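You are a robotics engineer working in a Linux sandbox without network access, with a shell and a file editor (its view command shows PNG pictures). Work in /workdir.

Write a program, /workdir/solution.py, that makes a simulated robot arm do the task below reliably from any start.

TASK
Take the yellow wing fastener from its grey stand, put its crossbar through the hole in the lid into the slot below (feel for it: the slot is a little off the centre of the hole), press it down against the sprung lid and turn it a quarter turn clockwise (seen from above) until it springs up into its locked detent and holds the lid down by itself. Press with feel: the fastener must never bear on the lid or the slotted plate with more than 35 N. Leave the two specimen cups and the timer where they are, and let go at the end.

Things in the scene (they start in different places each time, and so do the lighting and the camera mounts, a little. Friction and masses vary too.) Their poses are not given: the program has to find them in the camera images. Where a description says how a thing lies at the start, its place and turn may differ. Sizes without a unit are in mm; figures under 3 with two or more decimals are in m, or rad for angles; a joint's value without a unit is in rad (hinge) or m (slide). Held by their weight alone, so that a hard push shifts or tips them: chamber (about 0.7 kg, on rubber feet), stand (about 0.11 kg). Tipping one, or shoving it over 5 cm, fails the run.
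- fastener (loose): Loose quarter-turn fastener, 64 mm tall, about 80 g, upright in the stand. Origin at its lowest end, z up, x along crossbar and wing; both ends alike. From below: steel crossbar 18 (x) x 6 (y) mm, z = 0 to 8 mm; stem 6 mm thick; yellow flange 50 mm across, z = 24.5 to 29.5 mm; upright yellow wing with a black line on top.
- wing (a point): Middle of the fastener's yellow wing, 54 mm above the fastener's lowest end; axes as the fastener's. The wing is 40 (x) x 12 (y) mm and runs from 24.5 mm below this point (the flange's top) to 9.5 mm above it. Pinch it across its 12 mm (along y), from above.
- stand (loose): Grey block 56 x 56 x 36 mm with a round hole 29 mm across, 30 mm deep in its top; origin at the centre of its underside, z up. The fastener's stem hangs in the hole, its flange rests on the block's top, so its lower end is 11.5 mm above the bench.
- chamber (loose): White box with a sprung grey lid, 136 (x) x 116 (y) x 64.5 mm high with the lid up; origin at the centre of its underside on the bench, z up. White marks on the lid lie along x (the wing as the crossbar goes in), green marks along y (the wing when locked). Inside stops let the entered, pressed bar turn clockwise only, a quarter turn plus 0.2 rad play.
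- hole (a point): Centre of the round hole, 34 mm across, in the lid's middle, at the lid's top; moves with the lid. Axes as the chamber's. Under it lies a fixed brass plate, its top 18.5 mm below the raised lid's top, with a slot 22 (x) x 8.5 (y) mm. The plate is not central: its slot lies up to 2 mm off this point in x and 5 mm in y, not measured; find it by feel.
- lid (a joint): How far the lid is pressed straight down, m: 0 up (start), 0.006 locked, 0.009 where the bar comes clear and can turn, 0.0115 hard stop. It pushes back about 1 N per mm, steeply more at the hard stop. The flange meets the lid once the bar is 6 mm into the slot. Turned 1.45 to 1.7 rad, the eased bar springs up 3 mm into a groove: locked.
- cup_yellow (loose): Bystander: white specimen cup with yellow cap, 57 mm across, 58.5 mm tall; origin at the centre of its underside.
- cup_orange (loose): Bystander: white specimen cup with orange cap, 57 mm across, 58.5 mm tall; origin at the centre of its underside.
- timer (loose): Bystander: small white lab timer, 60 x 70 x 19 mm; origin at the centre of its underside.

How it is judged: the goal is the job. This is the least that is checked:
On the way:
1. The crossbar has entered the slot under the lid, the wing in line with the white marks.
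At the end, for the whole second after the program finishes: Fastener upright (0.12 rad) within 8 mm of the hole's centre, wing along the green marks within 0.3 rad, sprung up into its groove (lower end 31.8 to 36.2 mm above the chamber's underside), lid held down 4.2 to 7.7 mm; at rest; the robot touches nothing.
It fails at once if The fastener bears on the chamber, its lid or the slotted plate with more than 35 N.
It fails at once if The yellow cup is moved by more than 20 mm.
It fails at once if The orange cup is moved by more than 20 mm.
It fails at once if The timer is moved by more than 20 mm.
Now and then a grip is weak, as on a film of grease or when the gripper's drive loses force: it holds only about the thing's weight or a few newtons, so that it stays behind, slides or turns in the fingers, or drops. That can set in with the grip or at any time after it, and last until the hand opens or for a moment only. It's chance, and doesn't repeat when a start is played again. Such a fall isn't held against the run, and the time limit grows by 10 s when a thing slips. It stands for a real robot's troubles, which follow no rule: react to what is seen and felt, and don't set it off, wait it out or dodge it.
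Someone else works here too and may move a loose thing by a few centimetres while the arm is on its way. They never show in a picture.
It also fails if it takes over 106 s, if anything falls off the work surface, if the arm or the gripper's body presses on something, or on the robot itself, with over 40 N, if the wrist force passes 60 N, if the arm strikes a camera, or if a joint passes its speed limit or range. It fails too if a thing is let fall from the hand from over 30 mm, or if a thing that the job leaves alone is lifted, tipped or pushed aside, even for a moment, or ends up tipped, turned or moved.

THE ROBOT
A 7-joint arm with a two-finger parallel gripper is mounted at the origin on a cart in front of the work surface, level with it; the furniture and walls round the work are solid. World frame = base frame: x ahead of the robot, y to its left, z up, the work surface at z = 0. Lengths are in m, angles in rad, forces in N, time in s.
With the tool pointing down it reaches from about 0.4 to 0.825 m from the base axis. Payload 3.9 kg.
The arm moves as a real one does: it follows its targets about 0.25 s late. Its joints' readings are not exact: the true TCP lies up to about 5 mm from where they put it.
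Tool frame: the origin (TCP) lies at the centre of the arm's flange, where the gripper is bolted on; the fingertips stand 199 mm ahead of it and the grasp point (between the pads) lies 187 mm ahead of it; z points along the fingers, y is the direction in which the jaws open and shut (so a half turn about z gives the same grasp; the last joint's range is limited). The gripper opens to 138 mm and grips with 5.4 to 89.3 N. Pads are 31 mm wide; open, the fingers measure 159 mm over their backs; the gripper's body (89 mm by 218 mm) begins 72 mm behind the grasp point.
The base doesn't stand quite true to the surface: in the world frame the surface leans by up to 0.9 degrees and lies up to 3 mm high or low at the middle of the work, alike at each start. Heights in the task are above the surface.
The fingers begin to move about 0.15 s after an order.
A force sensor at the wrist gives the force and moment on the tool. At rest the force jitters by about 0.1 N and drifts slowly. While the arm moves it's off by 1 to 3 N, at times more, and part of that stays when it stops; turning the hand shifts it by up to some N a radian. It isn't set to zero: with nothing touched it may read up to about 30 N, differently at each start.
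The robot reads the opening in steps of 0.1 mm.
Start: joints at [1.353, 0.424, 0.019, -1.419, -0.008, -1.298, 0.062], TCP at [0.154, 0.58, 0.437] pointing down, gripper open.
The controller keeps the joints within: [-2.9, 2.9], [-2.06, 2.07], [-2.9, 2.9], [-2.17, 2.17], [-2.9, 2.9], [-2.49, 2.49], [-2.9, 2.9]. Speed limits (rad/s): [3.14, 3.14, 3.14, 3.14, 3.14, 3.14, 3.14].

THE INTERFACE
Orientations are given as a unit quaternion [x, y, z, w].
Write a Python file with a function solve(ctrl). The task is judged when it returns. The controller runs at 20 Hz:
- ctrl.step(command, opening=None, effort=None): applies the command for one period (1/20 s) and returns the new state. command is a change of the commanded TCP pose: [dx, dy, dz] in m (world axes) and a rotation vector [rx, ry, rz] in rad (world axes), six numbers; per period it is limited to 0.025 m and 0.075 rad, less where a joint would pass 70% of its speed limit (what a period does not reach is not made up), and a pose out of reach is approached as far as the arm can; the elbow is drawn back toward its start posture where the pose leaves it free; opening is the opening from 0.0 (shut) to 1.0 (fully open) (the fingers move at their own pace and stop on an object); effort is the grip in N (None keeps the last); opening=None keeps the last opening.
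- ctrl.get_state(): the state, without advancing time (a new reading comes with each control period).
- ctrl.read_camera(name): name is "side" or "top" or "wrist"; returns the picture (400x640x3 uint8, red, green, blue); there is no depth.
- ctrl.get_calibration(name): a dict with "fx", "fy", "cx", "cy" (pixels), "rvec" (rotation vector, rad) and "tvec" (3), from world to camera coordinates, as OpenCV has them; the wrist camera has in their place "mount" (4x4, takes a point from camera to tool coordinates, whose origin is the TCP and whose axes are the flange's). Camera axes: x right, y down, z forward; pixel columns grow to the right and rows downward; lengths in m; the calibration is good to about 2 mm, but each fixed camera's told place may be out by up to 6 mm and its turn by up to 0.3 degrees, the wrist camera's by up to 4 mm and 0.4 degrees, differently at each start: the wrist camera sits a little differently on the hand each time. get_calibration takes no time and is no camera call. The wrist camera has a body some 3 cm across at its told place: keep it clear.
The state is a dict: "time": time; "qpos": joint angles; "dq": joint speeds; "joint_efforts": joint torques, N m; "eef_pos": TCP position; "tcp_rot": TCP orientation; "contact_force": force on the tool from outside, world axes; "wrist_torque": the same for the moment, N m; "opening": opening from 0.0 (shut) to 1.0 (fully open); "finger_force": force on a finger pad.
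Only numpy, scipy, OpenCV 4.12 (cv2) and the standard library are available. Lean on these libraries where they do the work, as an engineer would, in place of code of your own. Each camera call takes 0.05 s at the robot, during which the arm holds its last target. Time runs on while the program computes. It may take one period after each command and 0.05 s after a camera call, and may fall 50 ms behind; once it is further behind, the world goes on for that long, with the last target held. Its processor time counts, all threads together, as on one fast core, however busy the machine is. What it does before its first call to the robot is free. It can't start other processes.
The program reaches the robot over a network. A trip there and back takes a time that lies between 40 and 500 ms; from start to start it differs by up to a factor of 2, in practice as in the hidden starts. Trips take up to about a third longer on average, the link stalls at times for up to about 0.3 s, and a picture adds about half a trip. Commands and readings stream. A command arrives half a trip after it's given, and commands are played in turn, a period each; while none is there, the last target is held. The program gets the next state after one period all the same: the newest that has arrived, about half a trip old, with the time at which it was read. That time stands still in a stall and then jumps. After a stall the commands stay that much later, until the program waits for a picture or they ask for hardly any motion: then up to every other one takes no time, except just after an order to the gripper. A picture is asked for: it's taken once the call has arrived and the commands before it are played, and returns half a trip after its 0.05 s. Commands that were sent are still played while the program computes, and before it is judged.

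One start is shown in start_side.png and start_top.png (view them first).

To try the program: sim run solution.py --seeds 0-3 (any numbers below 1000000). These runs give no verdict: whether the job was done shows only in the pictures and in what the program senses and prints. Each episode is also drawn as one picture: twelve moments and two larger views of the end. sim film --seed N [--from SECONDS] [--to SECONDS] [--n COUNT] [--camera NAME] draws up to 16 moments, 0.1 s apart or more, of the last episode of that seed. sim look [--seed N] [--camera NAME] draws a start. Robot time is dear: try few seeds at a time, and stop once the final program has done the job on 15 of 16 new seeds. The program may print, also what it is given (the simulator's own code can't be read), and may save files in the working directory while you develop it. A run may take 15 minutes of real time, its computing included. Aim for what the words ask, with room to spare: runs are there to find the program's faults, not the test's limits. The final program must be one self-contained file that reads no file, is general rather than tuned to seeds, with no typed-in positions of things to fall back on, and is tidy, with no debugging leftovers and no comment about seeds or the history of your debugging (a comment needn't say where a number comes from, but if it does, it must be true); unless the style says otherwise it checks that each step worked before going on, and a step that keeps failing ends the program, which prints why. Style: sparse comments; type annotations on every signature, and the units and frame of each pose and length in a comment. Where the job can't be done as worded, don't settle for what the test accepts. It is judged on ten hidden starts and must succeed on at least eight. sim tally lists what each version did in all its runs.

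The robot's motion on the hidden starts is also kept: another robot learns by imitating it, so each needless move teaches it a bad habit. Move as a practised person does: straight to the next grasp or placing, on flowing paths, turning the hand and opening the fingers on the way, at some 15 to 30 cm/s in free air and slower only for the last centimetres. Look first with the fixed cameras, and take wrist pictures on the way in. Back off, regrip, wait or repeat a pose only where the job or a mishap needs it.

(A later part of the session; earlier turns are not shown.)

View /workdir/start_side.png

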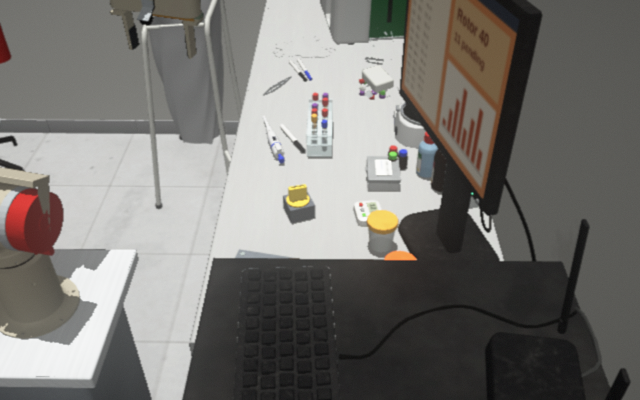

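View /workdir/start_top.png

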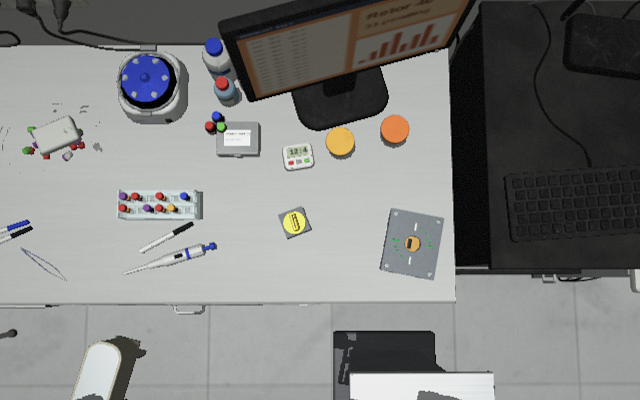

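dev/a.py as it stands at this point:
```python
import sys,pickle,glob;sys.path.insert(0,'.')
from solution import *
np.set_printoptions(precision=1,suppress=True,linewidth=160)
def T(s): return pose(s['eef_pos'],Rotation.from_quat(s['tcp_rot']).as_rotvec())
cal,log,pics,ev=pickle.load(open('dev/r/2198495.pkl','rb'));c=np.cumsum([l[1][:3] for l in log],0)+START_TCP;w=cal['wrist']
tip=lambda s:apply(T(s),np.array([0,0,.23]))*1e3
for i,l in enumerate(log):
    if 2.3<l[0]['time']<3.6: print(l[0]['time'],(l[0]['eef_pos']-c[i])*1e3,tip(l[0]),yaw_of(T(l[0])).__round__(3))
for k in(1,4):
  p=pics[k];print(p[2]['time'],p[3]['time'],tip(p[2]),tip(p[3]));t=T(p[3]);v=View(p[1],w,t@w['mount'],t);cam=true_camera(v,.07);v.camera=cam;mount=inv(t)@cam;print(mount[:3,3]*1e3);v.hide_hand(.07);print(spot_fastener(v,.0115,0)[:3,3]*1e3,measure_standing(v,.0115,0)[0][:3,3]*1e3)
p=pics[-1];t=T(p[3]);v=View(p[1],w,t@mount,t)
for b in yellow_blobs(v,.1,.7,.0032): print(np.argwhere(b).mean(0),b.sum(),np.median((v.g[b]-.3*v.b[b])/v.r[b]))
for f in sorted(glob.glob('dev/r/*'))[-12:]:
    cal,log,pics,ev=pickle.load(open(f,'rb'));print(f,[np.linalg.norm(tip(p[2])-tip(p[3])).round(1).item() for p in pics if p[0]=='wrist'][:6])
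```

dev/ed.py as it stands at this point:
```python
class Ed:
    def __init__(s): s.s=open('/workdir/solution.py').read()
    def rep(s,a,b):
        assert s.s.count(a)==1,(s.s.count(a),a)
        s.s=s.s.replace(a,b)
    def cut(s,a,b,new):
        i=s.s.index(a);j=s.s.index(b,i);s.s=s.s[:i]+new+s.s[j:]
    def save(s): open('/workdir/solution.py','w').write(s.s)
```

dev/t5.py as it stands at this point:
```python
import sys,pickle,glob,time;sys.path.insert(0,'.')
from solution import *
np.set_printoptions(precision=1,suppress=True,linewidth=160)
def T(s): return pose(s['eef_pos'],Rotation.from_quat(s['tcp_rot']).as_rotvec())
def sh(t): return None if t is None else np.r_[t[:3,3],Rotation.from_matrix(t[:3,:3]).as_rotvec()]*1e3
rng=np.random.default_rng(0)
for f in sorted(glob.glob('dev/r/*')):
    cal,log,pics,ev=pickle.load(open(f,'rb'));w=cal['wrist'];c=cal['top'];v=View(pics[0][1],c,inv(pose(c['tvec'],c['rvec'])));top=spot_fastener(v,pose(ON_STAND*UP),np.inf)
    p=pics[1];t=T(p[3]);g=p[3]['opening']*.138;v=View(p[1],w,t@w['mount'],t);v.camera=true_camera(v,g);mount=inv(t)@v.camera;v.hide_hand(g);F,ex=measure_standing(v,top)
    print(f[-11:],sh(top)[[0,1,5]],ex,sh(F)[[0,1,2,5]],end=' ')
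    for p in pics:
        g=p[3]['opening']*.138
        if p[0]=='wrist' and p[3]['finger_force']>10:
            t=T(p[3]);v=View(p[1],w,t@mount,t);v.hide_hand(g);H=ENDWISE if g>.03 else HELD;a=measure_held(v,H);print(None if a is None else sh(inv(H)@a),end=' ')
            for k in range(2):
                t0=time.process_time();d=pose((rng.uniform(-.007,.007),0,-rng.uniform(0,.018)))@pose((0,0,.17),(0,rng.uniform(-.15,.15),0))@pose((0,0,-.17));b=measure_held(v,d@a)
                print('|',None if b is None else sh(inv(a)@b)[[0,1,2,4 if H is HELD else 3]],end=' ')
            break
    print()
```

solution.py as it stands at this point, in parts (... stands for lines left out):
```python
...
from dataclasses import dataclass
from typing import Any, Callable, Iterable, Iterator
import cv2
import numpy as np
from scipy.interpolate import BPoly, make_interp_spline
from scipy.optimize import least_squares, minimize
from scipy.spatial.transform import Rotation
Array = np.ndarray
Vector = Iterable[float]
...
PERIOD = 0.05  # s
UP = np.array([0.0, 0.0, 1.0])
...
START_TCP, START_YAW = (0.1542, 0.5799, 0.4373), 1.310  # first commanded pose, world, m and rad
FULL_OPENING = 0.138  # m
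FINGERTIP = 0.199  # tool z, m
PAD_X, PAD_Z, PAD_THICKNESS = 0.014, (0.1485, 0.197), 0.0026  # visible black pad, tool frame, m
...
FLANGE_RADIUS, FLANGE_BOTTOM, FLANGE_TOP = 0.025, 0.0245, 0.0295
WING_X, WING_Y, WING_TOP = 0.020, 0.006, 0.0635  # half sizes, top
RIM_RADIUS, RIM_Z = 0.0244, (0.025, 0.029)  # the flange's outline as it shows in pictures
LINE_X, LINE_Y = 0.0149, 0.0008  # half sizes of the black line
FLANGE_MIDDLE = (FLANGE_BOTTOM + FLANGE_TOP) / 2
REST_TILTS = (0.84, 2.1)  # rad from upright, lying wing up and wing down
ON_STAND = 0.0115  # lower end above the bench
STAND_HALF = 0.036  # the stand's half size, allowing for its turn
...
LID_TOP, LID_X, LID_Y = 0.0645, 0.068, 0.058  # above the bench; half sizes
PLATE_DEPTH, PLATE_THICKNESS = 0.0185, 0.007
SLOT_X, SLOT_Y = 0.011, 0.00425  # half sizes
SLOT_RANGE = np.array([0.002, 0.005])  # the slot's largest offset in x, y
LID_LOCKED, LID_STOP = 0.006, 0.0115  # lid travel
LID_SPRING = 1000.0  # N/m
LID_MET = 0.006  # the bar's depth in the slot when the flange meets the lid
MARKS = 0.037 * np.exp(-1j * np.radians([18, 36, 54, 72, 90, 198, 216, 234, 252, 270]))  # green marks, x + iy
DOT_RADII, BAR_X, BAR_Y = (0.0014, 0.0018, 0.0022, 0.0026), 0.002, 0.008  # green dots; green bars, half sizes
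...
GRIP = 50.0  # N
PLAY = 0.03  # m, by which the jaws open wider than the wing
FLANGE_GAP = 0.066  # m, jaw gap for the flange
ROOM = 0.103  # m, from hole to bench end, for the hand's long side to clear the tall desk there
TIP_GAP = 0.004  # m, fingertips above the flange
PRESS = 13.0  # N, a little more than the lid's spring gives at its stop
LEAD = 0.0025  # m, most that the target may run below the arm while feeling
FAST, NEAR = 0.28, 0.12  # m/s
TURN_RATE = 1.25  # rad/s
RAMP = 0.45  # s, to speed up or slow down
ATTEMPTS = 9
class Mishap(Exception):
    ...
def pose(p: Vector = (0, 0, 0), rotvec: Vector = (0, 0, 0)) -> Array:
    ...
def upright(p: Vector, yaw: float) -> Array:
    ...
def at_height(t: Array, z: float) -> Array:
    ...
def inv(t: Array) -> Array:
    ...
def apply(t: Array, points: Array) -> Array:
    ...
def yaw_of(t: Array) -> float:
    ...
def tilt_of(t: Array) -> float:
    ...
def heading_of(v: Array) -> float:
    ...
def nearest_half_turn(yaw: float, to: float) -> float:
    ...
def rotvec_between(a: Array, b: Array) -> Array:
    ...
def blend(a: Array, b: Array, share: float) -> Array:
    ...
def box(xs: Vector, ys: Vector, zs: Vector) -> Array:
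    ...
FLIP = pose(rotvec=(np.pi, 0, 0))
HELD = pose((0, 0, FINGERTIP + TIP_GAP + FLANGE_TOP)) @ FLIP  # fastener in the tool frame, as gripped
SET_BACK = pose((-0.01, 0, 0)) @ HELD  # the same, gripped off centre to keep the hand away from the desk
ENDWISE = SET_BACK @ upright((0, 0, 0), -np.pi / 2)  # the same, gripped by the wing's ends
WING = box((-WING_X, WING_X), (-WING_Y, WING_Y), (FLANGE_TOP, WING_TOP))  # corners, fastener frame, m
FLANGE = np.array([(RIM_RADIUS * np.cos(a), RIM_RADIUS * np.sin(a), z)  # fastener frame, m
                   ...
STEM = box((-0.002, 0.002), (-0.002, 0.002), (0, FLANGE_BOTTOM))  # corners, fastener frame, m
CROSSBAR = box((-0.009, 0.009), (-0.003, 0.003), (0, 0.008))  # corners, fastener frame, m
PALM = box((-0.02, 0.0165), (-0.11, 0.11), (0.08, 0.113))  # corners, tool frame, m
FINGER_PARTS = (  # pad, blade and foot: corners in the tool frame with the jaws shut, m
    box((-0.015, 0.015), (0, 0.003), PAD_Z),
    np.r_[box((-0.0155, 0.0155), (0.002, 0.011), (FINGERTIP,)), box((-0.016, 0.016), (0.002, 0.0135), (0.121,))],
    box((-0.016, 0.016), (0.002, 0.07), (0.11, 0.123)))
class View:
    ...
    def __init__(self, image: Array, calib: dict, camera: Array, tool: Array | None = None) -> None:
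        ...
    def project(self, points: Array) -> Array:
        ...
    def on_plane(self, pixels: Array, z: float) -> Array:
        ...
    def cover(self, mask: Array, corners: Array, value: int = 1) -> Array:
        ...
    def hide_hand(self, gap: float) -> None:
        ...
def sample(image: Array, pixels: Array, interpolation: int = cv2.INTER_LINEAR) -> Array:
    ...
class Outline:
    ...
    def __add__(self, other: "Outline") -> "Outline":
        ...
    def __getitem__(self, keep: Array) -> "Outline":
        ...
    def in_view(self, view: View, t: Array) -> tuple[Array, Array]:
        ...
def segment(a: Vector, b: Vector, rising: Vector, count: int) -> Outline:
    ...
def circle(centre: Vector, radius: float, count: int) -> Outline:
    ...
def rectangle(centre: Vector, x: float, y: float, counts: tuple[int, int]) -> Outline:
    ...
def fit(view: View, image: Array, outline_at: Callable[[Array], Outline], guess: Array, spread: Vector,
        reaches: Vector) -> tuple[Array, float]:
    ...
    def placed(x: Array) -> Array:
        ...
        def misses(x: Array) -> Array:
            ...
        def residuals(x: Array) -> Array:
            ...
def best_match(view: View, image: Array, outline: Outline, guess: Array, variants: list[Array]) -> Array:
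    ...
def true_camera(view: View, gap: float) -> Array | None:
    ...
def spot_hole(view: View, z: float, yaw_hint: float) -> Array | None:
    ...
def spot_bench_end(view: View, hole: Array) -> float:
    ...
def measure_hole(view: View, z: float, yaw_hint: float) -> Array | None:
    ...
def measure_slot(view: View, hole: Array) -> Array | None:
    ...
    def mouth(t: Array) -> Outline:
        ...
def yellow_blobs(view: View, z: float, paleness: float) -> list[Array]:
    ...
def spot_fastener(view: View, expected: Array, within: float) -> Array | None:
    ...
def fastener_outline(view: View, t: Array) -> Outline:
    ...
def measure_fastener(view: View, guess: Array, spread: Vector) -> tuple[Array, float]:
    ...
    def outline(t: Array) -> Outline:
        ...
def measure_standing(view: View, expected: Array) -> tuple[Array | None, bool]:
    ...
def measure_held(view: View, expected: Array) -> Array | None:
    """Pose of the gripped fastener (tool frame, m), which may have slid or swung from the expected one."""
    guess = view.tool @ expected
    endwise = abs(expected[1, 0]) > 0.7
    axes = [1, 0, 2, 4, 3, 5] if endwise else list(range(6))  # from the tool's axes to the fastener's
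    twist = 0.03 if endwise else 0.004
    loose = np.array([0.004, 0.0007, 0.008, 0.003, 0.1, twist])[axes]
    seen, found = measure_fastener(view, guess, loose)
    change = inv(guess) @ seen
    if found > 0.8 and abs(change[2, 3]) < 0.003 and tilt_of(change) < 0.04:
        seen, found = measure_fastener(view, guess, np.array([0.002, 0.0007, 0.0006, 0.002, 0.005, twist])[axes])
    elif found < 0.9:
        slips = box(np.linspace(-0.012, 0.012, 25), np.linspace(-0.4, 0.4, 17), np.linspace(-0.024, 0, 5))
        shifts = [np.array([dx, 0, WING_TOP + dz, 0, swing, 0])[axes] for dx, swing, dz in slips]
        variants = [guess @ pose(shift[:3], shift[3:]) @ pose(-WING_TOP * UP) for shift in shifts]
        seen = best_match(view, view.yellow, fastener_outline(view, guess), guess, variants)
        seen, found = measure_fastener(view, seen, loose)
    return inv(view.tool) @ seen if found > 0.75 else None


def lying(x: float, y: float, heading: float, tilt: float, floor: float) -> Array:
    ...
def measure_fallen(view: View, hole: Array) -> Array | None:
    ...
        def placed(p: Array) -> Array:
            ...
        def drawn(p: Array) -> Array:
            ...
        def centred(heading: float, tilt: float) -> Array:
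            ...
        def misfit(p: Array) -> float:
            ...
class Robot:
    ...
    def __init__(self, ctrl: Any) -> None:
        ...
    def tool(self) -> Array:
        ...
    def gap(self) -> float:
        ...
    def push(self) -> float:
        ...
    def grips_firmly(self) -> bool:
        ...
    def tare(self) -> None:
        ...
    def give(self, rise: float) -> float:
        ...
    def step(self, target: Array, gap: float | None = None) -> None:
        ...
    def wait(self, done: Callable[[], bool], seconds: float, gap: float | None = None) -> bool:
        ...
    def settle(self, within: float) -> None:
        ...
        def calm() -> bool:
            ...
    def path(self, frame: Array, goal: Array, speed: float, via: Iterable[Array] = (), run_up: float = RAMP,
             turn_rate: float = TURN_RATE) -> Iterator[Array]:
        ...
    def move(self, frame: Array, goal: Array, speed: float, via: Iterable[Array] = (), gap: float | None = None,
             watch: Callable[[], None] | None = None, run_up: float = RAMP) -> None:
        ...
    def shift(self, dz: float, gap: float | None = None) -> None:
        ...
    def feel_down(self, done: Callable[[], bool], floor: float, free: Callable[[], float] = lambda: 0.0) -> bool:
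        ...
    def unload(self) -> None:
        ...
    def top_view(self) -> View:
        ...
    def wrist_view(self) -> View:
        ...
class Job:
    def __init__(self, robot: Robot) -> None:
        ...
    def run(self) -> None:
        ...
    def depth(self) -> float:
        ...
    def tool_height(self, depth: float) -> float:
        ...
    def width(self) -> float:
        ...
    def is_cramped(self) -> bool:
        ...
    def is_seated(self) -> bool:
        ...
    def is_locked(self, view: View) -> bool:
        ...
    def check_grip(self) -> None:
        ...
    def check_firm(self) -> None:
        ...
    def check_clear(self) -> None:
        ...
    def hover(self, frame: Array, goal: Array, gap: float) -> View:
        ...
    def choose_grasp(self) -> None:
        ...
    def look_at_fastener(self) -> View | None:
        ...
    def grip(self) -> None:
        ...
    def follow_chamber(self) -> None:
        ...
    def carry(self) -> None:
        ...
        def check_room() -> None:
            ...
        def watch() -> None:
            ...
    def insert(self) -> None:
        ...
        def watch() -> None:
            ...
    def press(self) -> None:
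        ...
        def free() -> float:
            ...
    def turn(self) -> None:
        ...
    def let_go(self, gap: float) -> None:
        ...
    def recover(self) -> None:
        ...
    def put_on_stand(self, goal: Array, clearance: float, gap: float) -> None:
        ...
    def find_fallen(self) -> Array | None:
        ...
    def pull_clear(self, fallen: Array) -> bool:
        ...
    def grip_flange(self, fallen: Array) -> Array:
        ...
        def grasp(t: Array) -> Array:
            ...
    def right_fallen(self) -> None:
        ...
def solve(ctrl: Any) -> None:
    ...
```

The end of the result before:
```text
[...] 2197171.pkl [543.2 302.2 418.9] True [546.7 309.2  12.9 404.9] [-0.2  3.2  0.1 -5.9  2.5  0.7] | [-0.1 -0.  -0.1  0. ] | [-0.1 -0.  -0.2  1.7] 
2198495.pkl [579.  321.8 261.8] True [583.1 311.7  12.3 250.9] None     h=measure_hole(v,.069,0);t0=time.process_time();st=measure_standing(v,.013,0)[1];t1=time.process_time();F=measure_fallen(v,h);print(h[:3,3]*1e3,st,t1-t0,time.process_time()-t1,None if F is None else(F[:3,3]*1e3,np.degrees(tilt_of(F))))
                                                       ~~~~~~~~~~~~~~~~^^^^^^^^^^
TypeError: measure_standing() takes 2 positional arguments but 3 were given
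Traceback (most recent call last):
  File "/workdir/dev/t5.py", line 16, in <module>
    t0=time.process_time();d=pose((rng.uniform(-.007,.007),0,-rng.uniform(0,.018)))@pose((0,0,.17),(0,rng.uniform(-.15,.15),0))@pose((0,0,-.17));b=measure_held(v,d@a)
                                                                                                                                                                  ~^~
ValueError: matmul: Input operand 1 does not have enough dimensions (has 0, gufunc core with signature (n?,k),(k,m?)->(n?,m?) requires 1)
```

```bash
cd /workdir; cat > dev/a.py <<'E'
import sys,pickle,glob;sys.path.insert(0,'.')
import solution as S
from solution import *
np.set_printoptions(precision=1,suppress=True,linewidth=160)
def T(s): return pose(s['eef_pos'],Rotation.from_quat(s['tcp_rot']).as_rotvec())
def sh(t): return None if t is None else np.r_[t[:3,3],Rotation.from_matrix(t[:3,:3]).as_rotvec()]*1e3
cal,log,pics,ev=pickle.load(open('dev/r/2198495.pkl','rb'));w=cal['wrist']
p=pics[1];t=T(p[3]);mount=inv(t)@true_camera(View(p[1],w,t@w['mount'],t),.07);out=[]
p=pics[3];t=T(p[3]);v=View(p[1],w,t@mount,t);v.hide_hand(.04);o=S.measure_fastener
def mf(v,g,s):
    F,fo=o(v,g,s);print(sh(inv(t@ENDWISE)@g),sh(inv(t@ENDWISE)@F),fo)
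    im=p[1][...,::-1].copy();im[v.hidden>0]=im[v.hidden>0]//2+[100,0,0];im=cv2.resize(im[180:330,200:380],None,fx=5,fy=5,interpolation=cv2.INTER_CUBIC)
    for q in fastener_outline(v,F).in_view(v,F)[0]: cv2.circle(im,tuple(((q-[200,180]+.5)*5).astype(int)),2,(0,0,255),-1)
    out.append(im);return F,fo
S.measure_fastener=mf;measure_held(v,ENDWISE);cv2.imwrite('dev/y.png',np.hstack(out))
E
python3 dev/a.py
```

View /workdir/dev/y.png

```text
[0. 0. 0. 0. 0. 0.] [  0.2   4.2   1.4  38.3  -0.6 -75.4] 0.20689655172413793
[ 0.   7.2 -5.9 50.   0.   0. ] [  0.3   6.8   8.1 -70.6  -0.4   9.2] 0.6923076923076923
```

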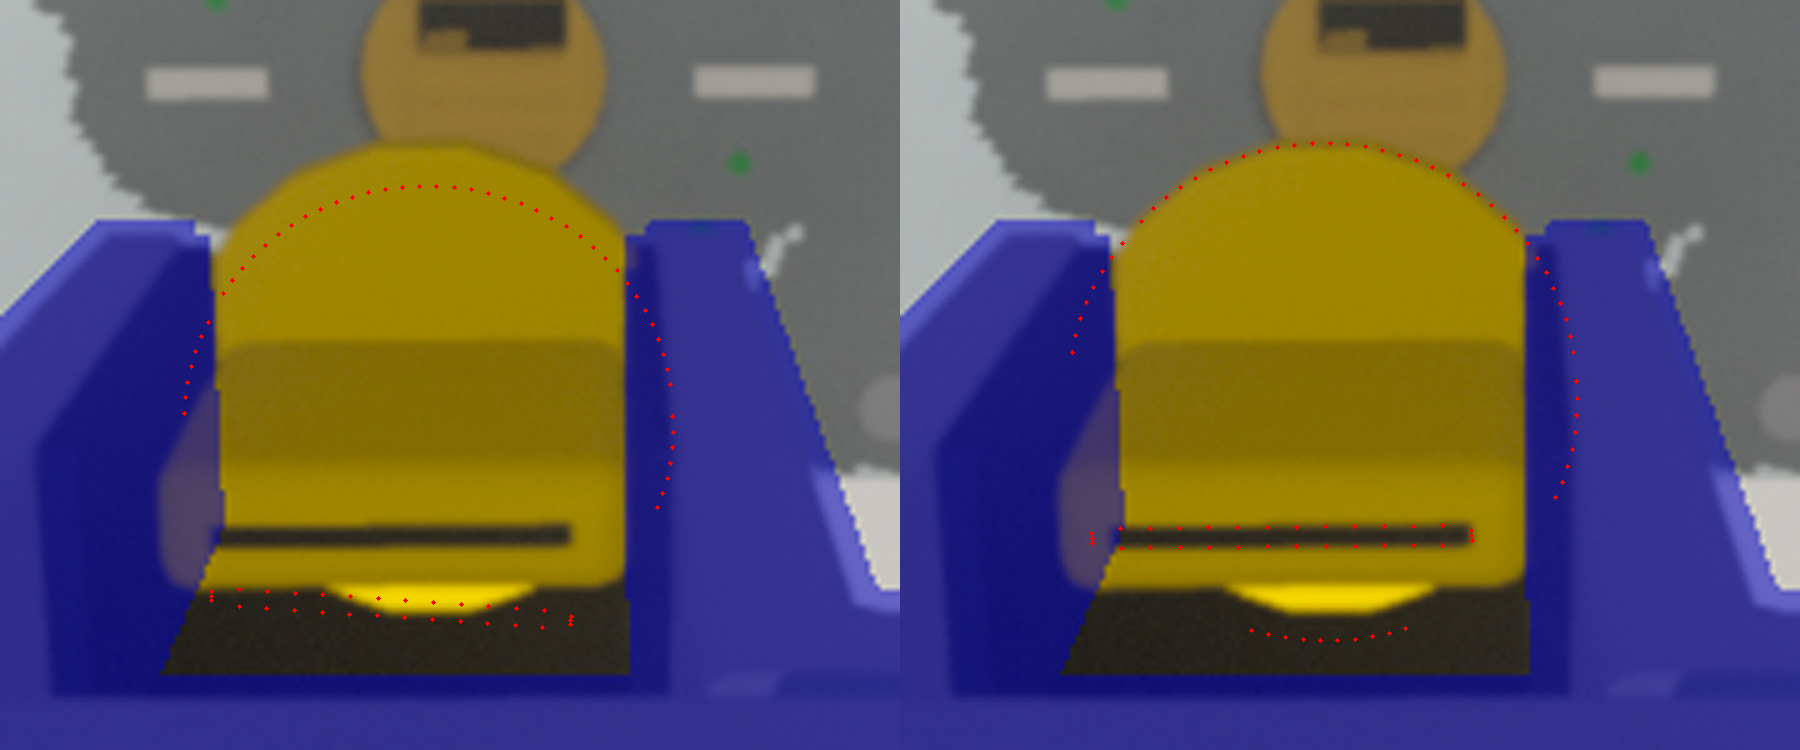

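```bash
cd /workdir; cat > dev/e11.py <<'E'
from ed import Ed
e=Ed()
e.cut("    seen, found = measure_fastener(view, guess, loose)","    return inv(view.tool) @ seen if",'''    tight = np.array([0.002, 0.0007, 0.0006, 0.002, 0.005, twist])[axes]
    # The wing's top stands in front of the far pad.
    top = box((-0.02, 0.025), (-(WING_X if endwise else WING_Y), 0), (expected[2, 3] - WING_TOP,))
    view.cover(view.cover(view.hidden, apply(view.tool, top), 0), apply(view.tool, PALM))
    seen, found = measure_fastener(view, guess, loose)
    if found < 0.9:
        slips = box(np.linspace(-0.012, 0.012, 25), np.linspace(-0.4, 0.4, 17), np.linspace(-0.024, 0, 5))
        shifts = [np.array([dx, 0, WING_TOP + dz, 0, swing, 0])[axes] for dx, swing, dz in slips]
        variants = [guess @ pose(shift[:3], shift[3:]) @ pose(-WING_TOP * UP) for shift in shifts]
        retry = measure_fastener(view, best_match(view, view.yellow, fastener_outline(view, guess), guess, variants),
                                 loose)
        seen, found = max((seen, found), retry, key=lambda result: result[1])
    change = inv(guess) @ seen
    if found > 0.75 and abs(change[2, 3]) < 0.003 and tilt_of(change) < 0.06:
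        x, y, _ = apply(change, FLANGE_TOP * UP)
        seen, found = measure_fastener(view, guess @ pose((x, y, 0)), tight)
''')
e.save()
E
python3 dev/e11.py; python3 dev/t5.py | grep '|' | cut -c1-12,60-
```

```text
2176172.pkl .1] [ 0.3 -0.2 -0.7  0.1 -0.8  0.2] | [-0.   0.  -0.2 -1.3] | [ 0.  -0.  -0.2 -1.6] 
2179468.pkl .4 -232.7] [ 0.2 -0.  -0.7  1.1 -0.4  1.6] | [ 0.   0.  -0.2 -1.6] | [-0.   0.  -0.2 -1.1] 
2180605.pkl .4 -232.7] [ 0.3  0.  -0.3  1.  -0.3  1.7] | [ 0.   0.  -0.2 -1.3] | [ 0.   0.  -0.1 -0.6] 
2181442.pkl .8] [ 0.1  0.2 -0.5  1.9  5.7  0.8] | [-0.1  0.1  0.   2.4] | [-0.1  0.1  0.   2.7] 
2181464.pkl .4] [-0.3 -0.  -0.7  1.9  2.3  0.9] | [-0.1  0.1 -0.3 -0.3] | [-0.   0.1 -0.2  0.2] 
2181521.pkl .1] [ 1.4 -0.1 -1.   1.  -1.3  1.4] | [-0.   0.1 -0.6 -3.2] | [-0.   0.  -0.5 -3. ] 
2181532.pkl .3] [ 0.8 -0.1 -0.3  0.2 -0.6  1.1] | [  1.7  -0.1   0.5 -54.3] | [-0.  -0.  -0.2 -0.9] 
2182128.pkl .5] [-0.4  0.4 -0.1  1.7  4.8 -1.7] | [-0.3  0.1  0.7 13.2] | [-0.3  0.1  0.7 13.2] 
2182180.pkl .8] [ 0.4 -0.1 -1.5  1.5  0.7 -0.6] | [-0.1  0.1 -0.9 -2.8] | [-0.1  0.1 -0.9 -3.2] 
2182219.pkl .6] [ 0.1 -0.1 -0.5 -0.5  3.3 -0.2] | [  1.5  -0.1   0.4 -46.5] | [-0.1 -0.  -0.2  0.5] 
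2189310.pkl .7] [-0.3 -0.  -0.1  0.4  1.3 -1.8] | [-0.   0.   0.2  1.4] | [-0.   0.   0.1  1.1] 
2197171.pkl .9] [-0.2  3.2 -0.2 -2.5  1.1  2.9] | [-0.1 -0.1  0.1 -2.6] | [-0.1 -0.   0.2 -1.9] 
2198495.pkl .9] [-0.2  7.2 -0.1 -2.   2.   2.8] | [-0.1 -0.2  0.6 -9. ] | None 
2200072.pkl .4] [-1.4  0.1  0.5 -0.8  5.1  0.2] | [-0.  -0.   0.4  2.9] | [-0.  -0.   0.5  3.4] 
2200389.pkl . ] [ 1.  -0.1  1.7 -3.5  7.1  0. ] | [  1.8  -0.2   1.1 -54.3] | [  2.2  -0.2   1.4 -68.1]
```

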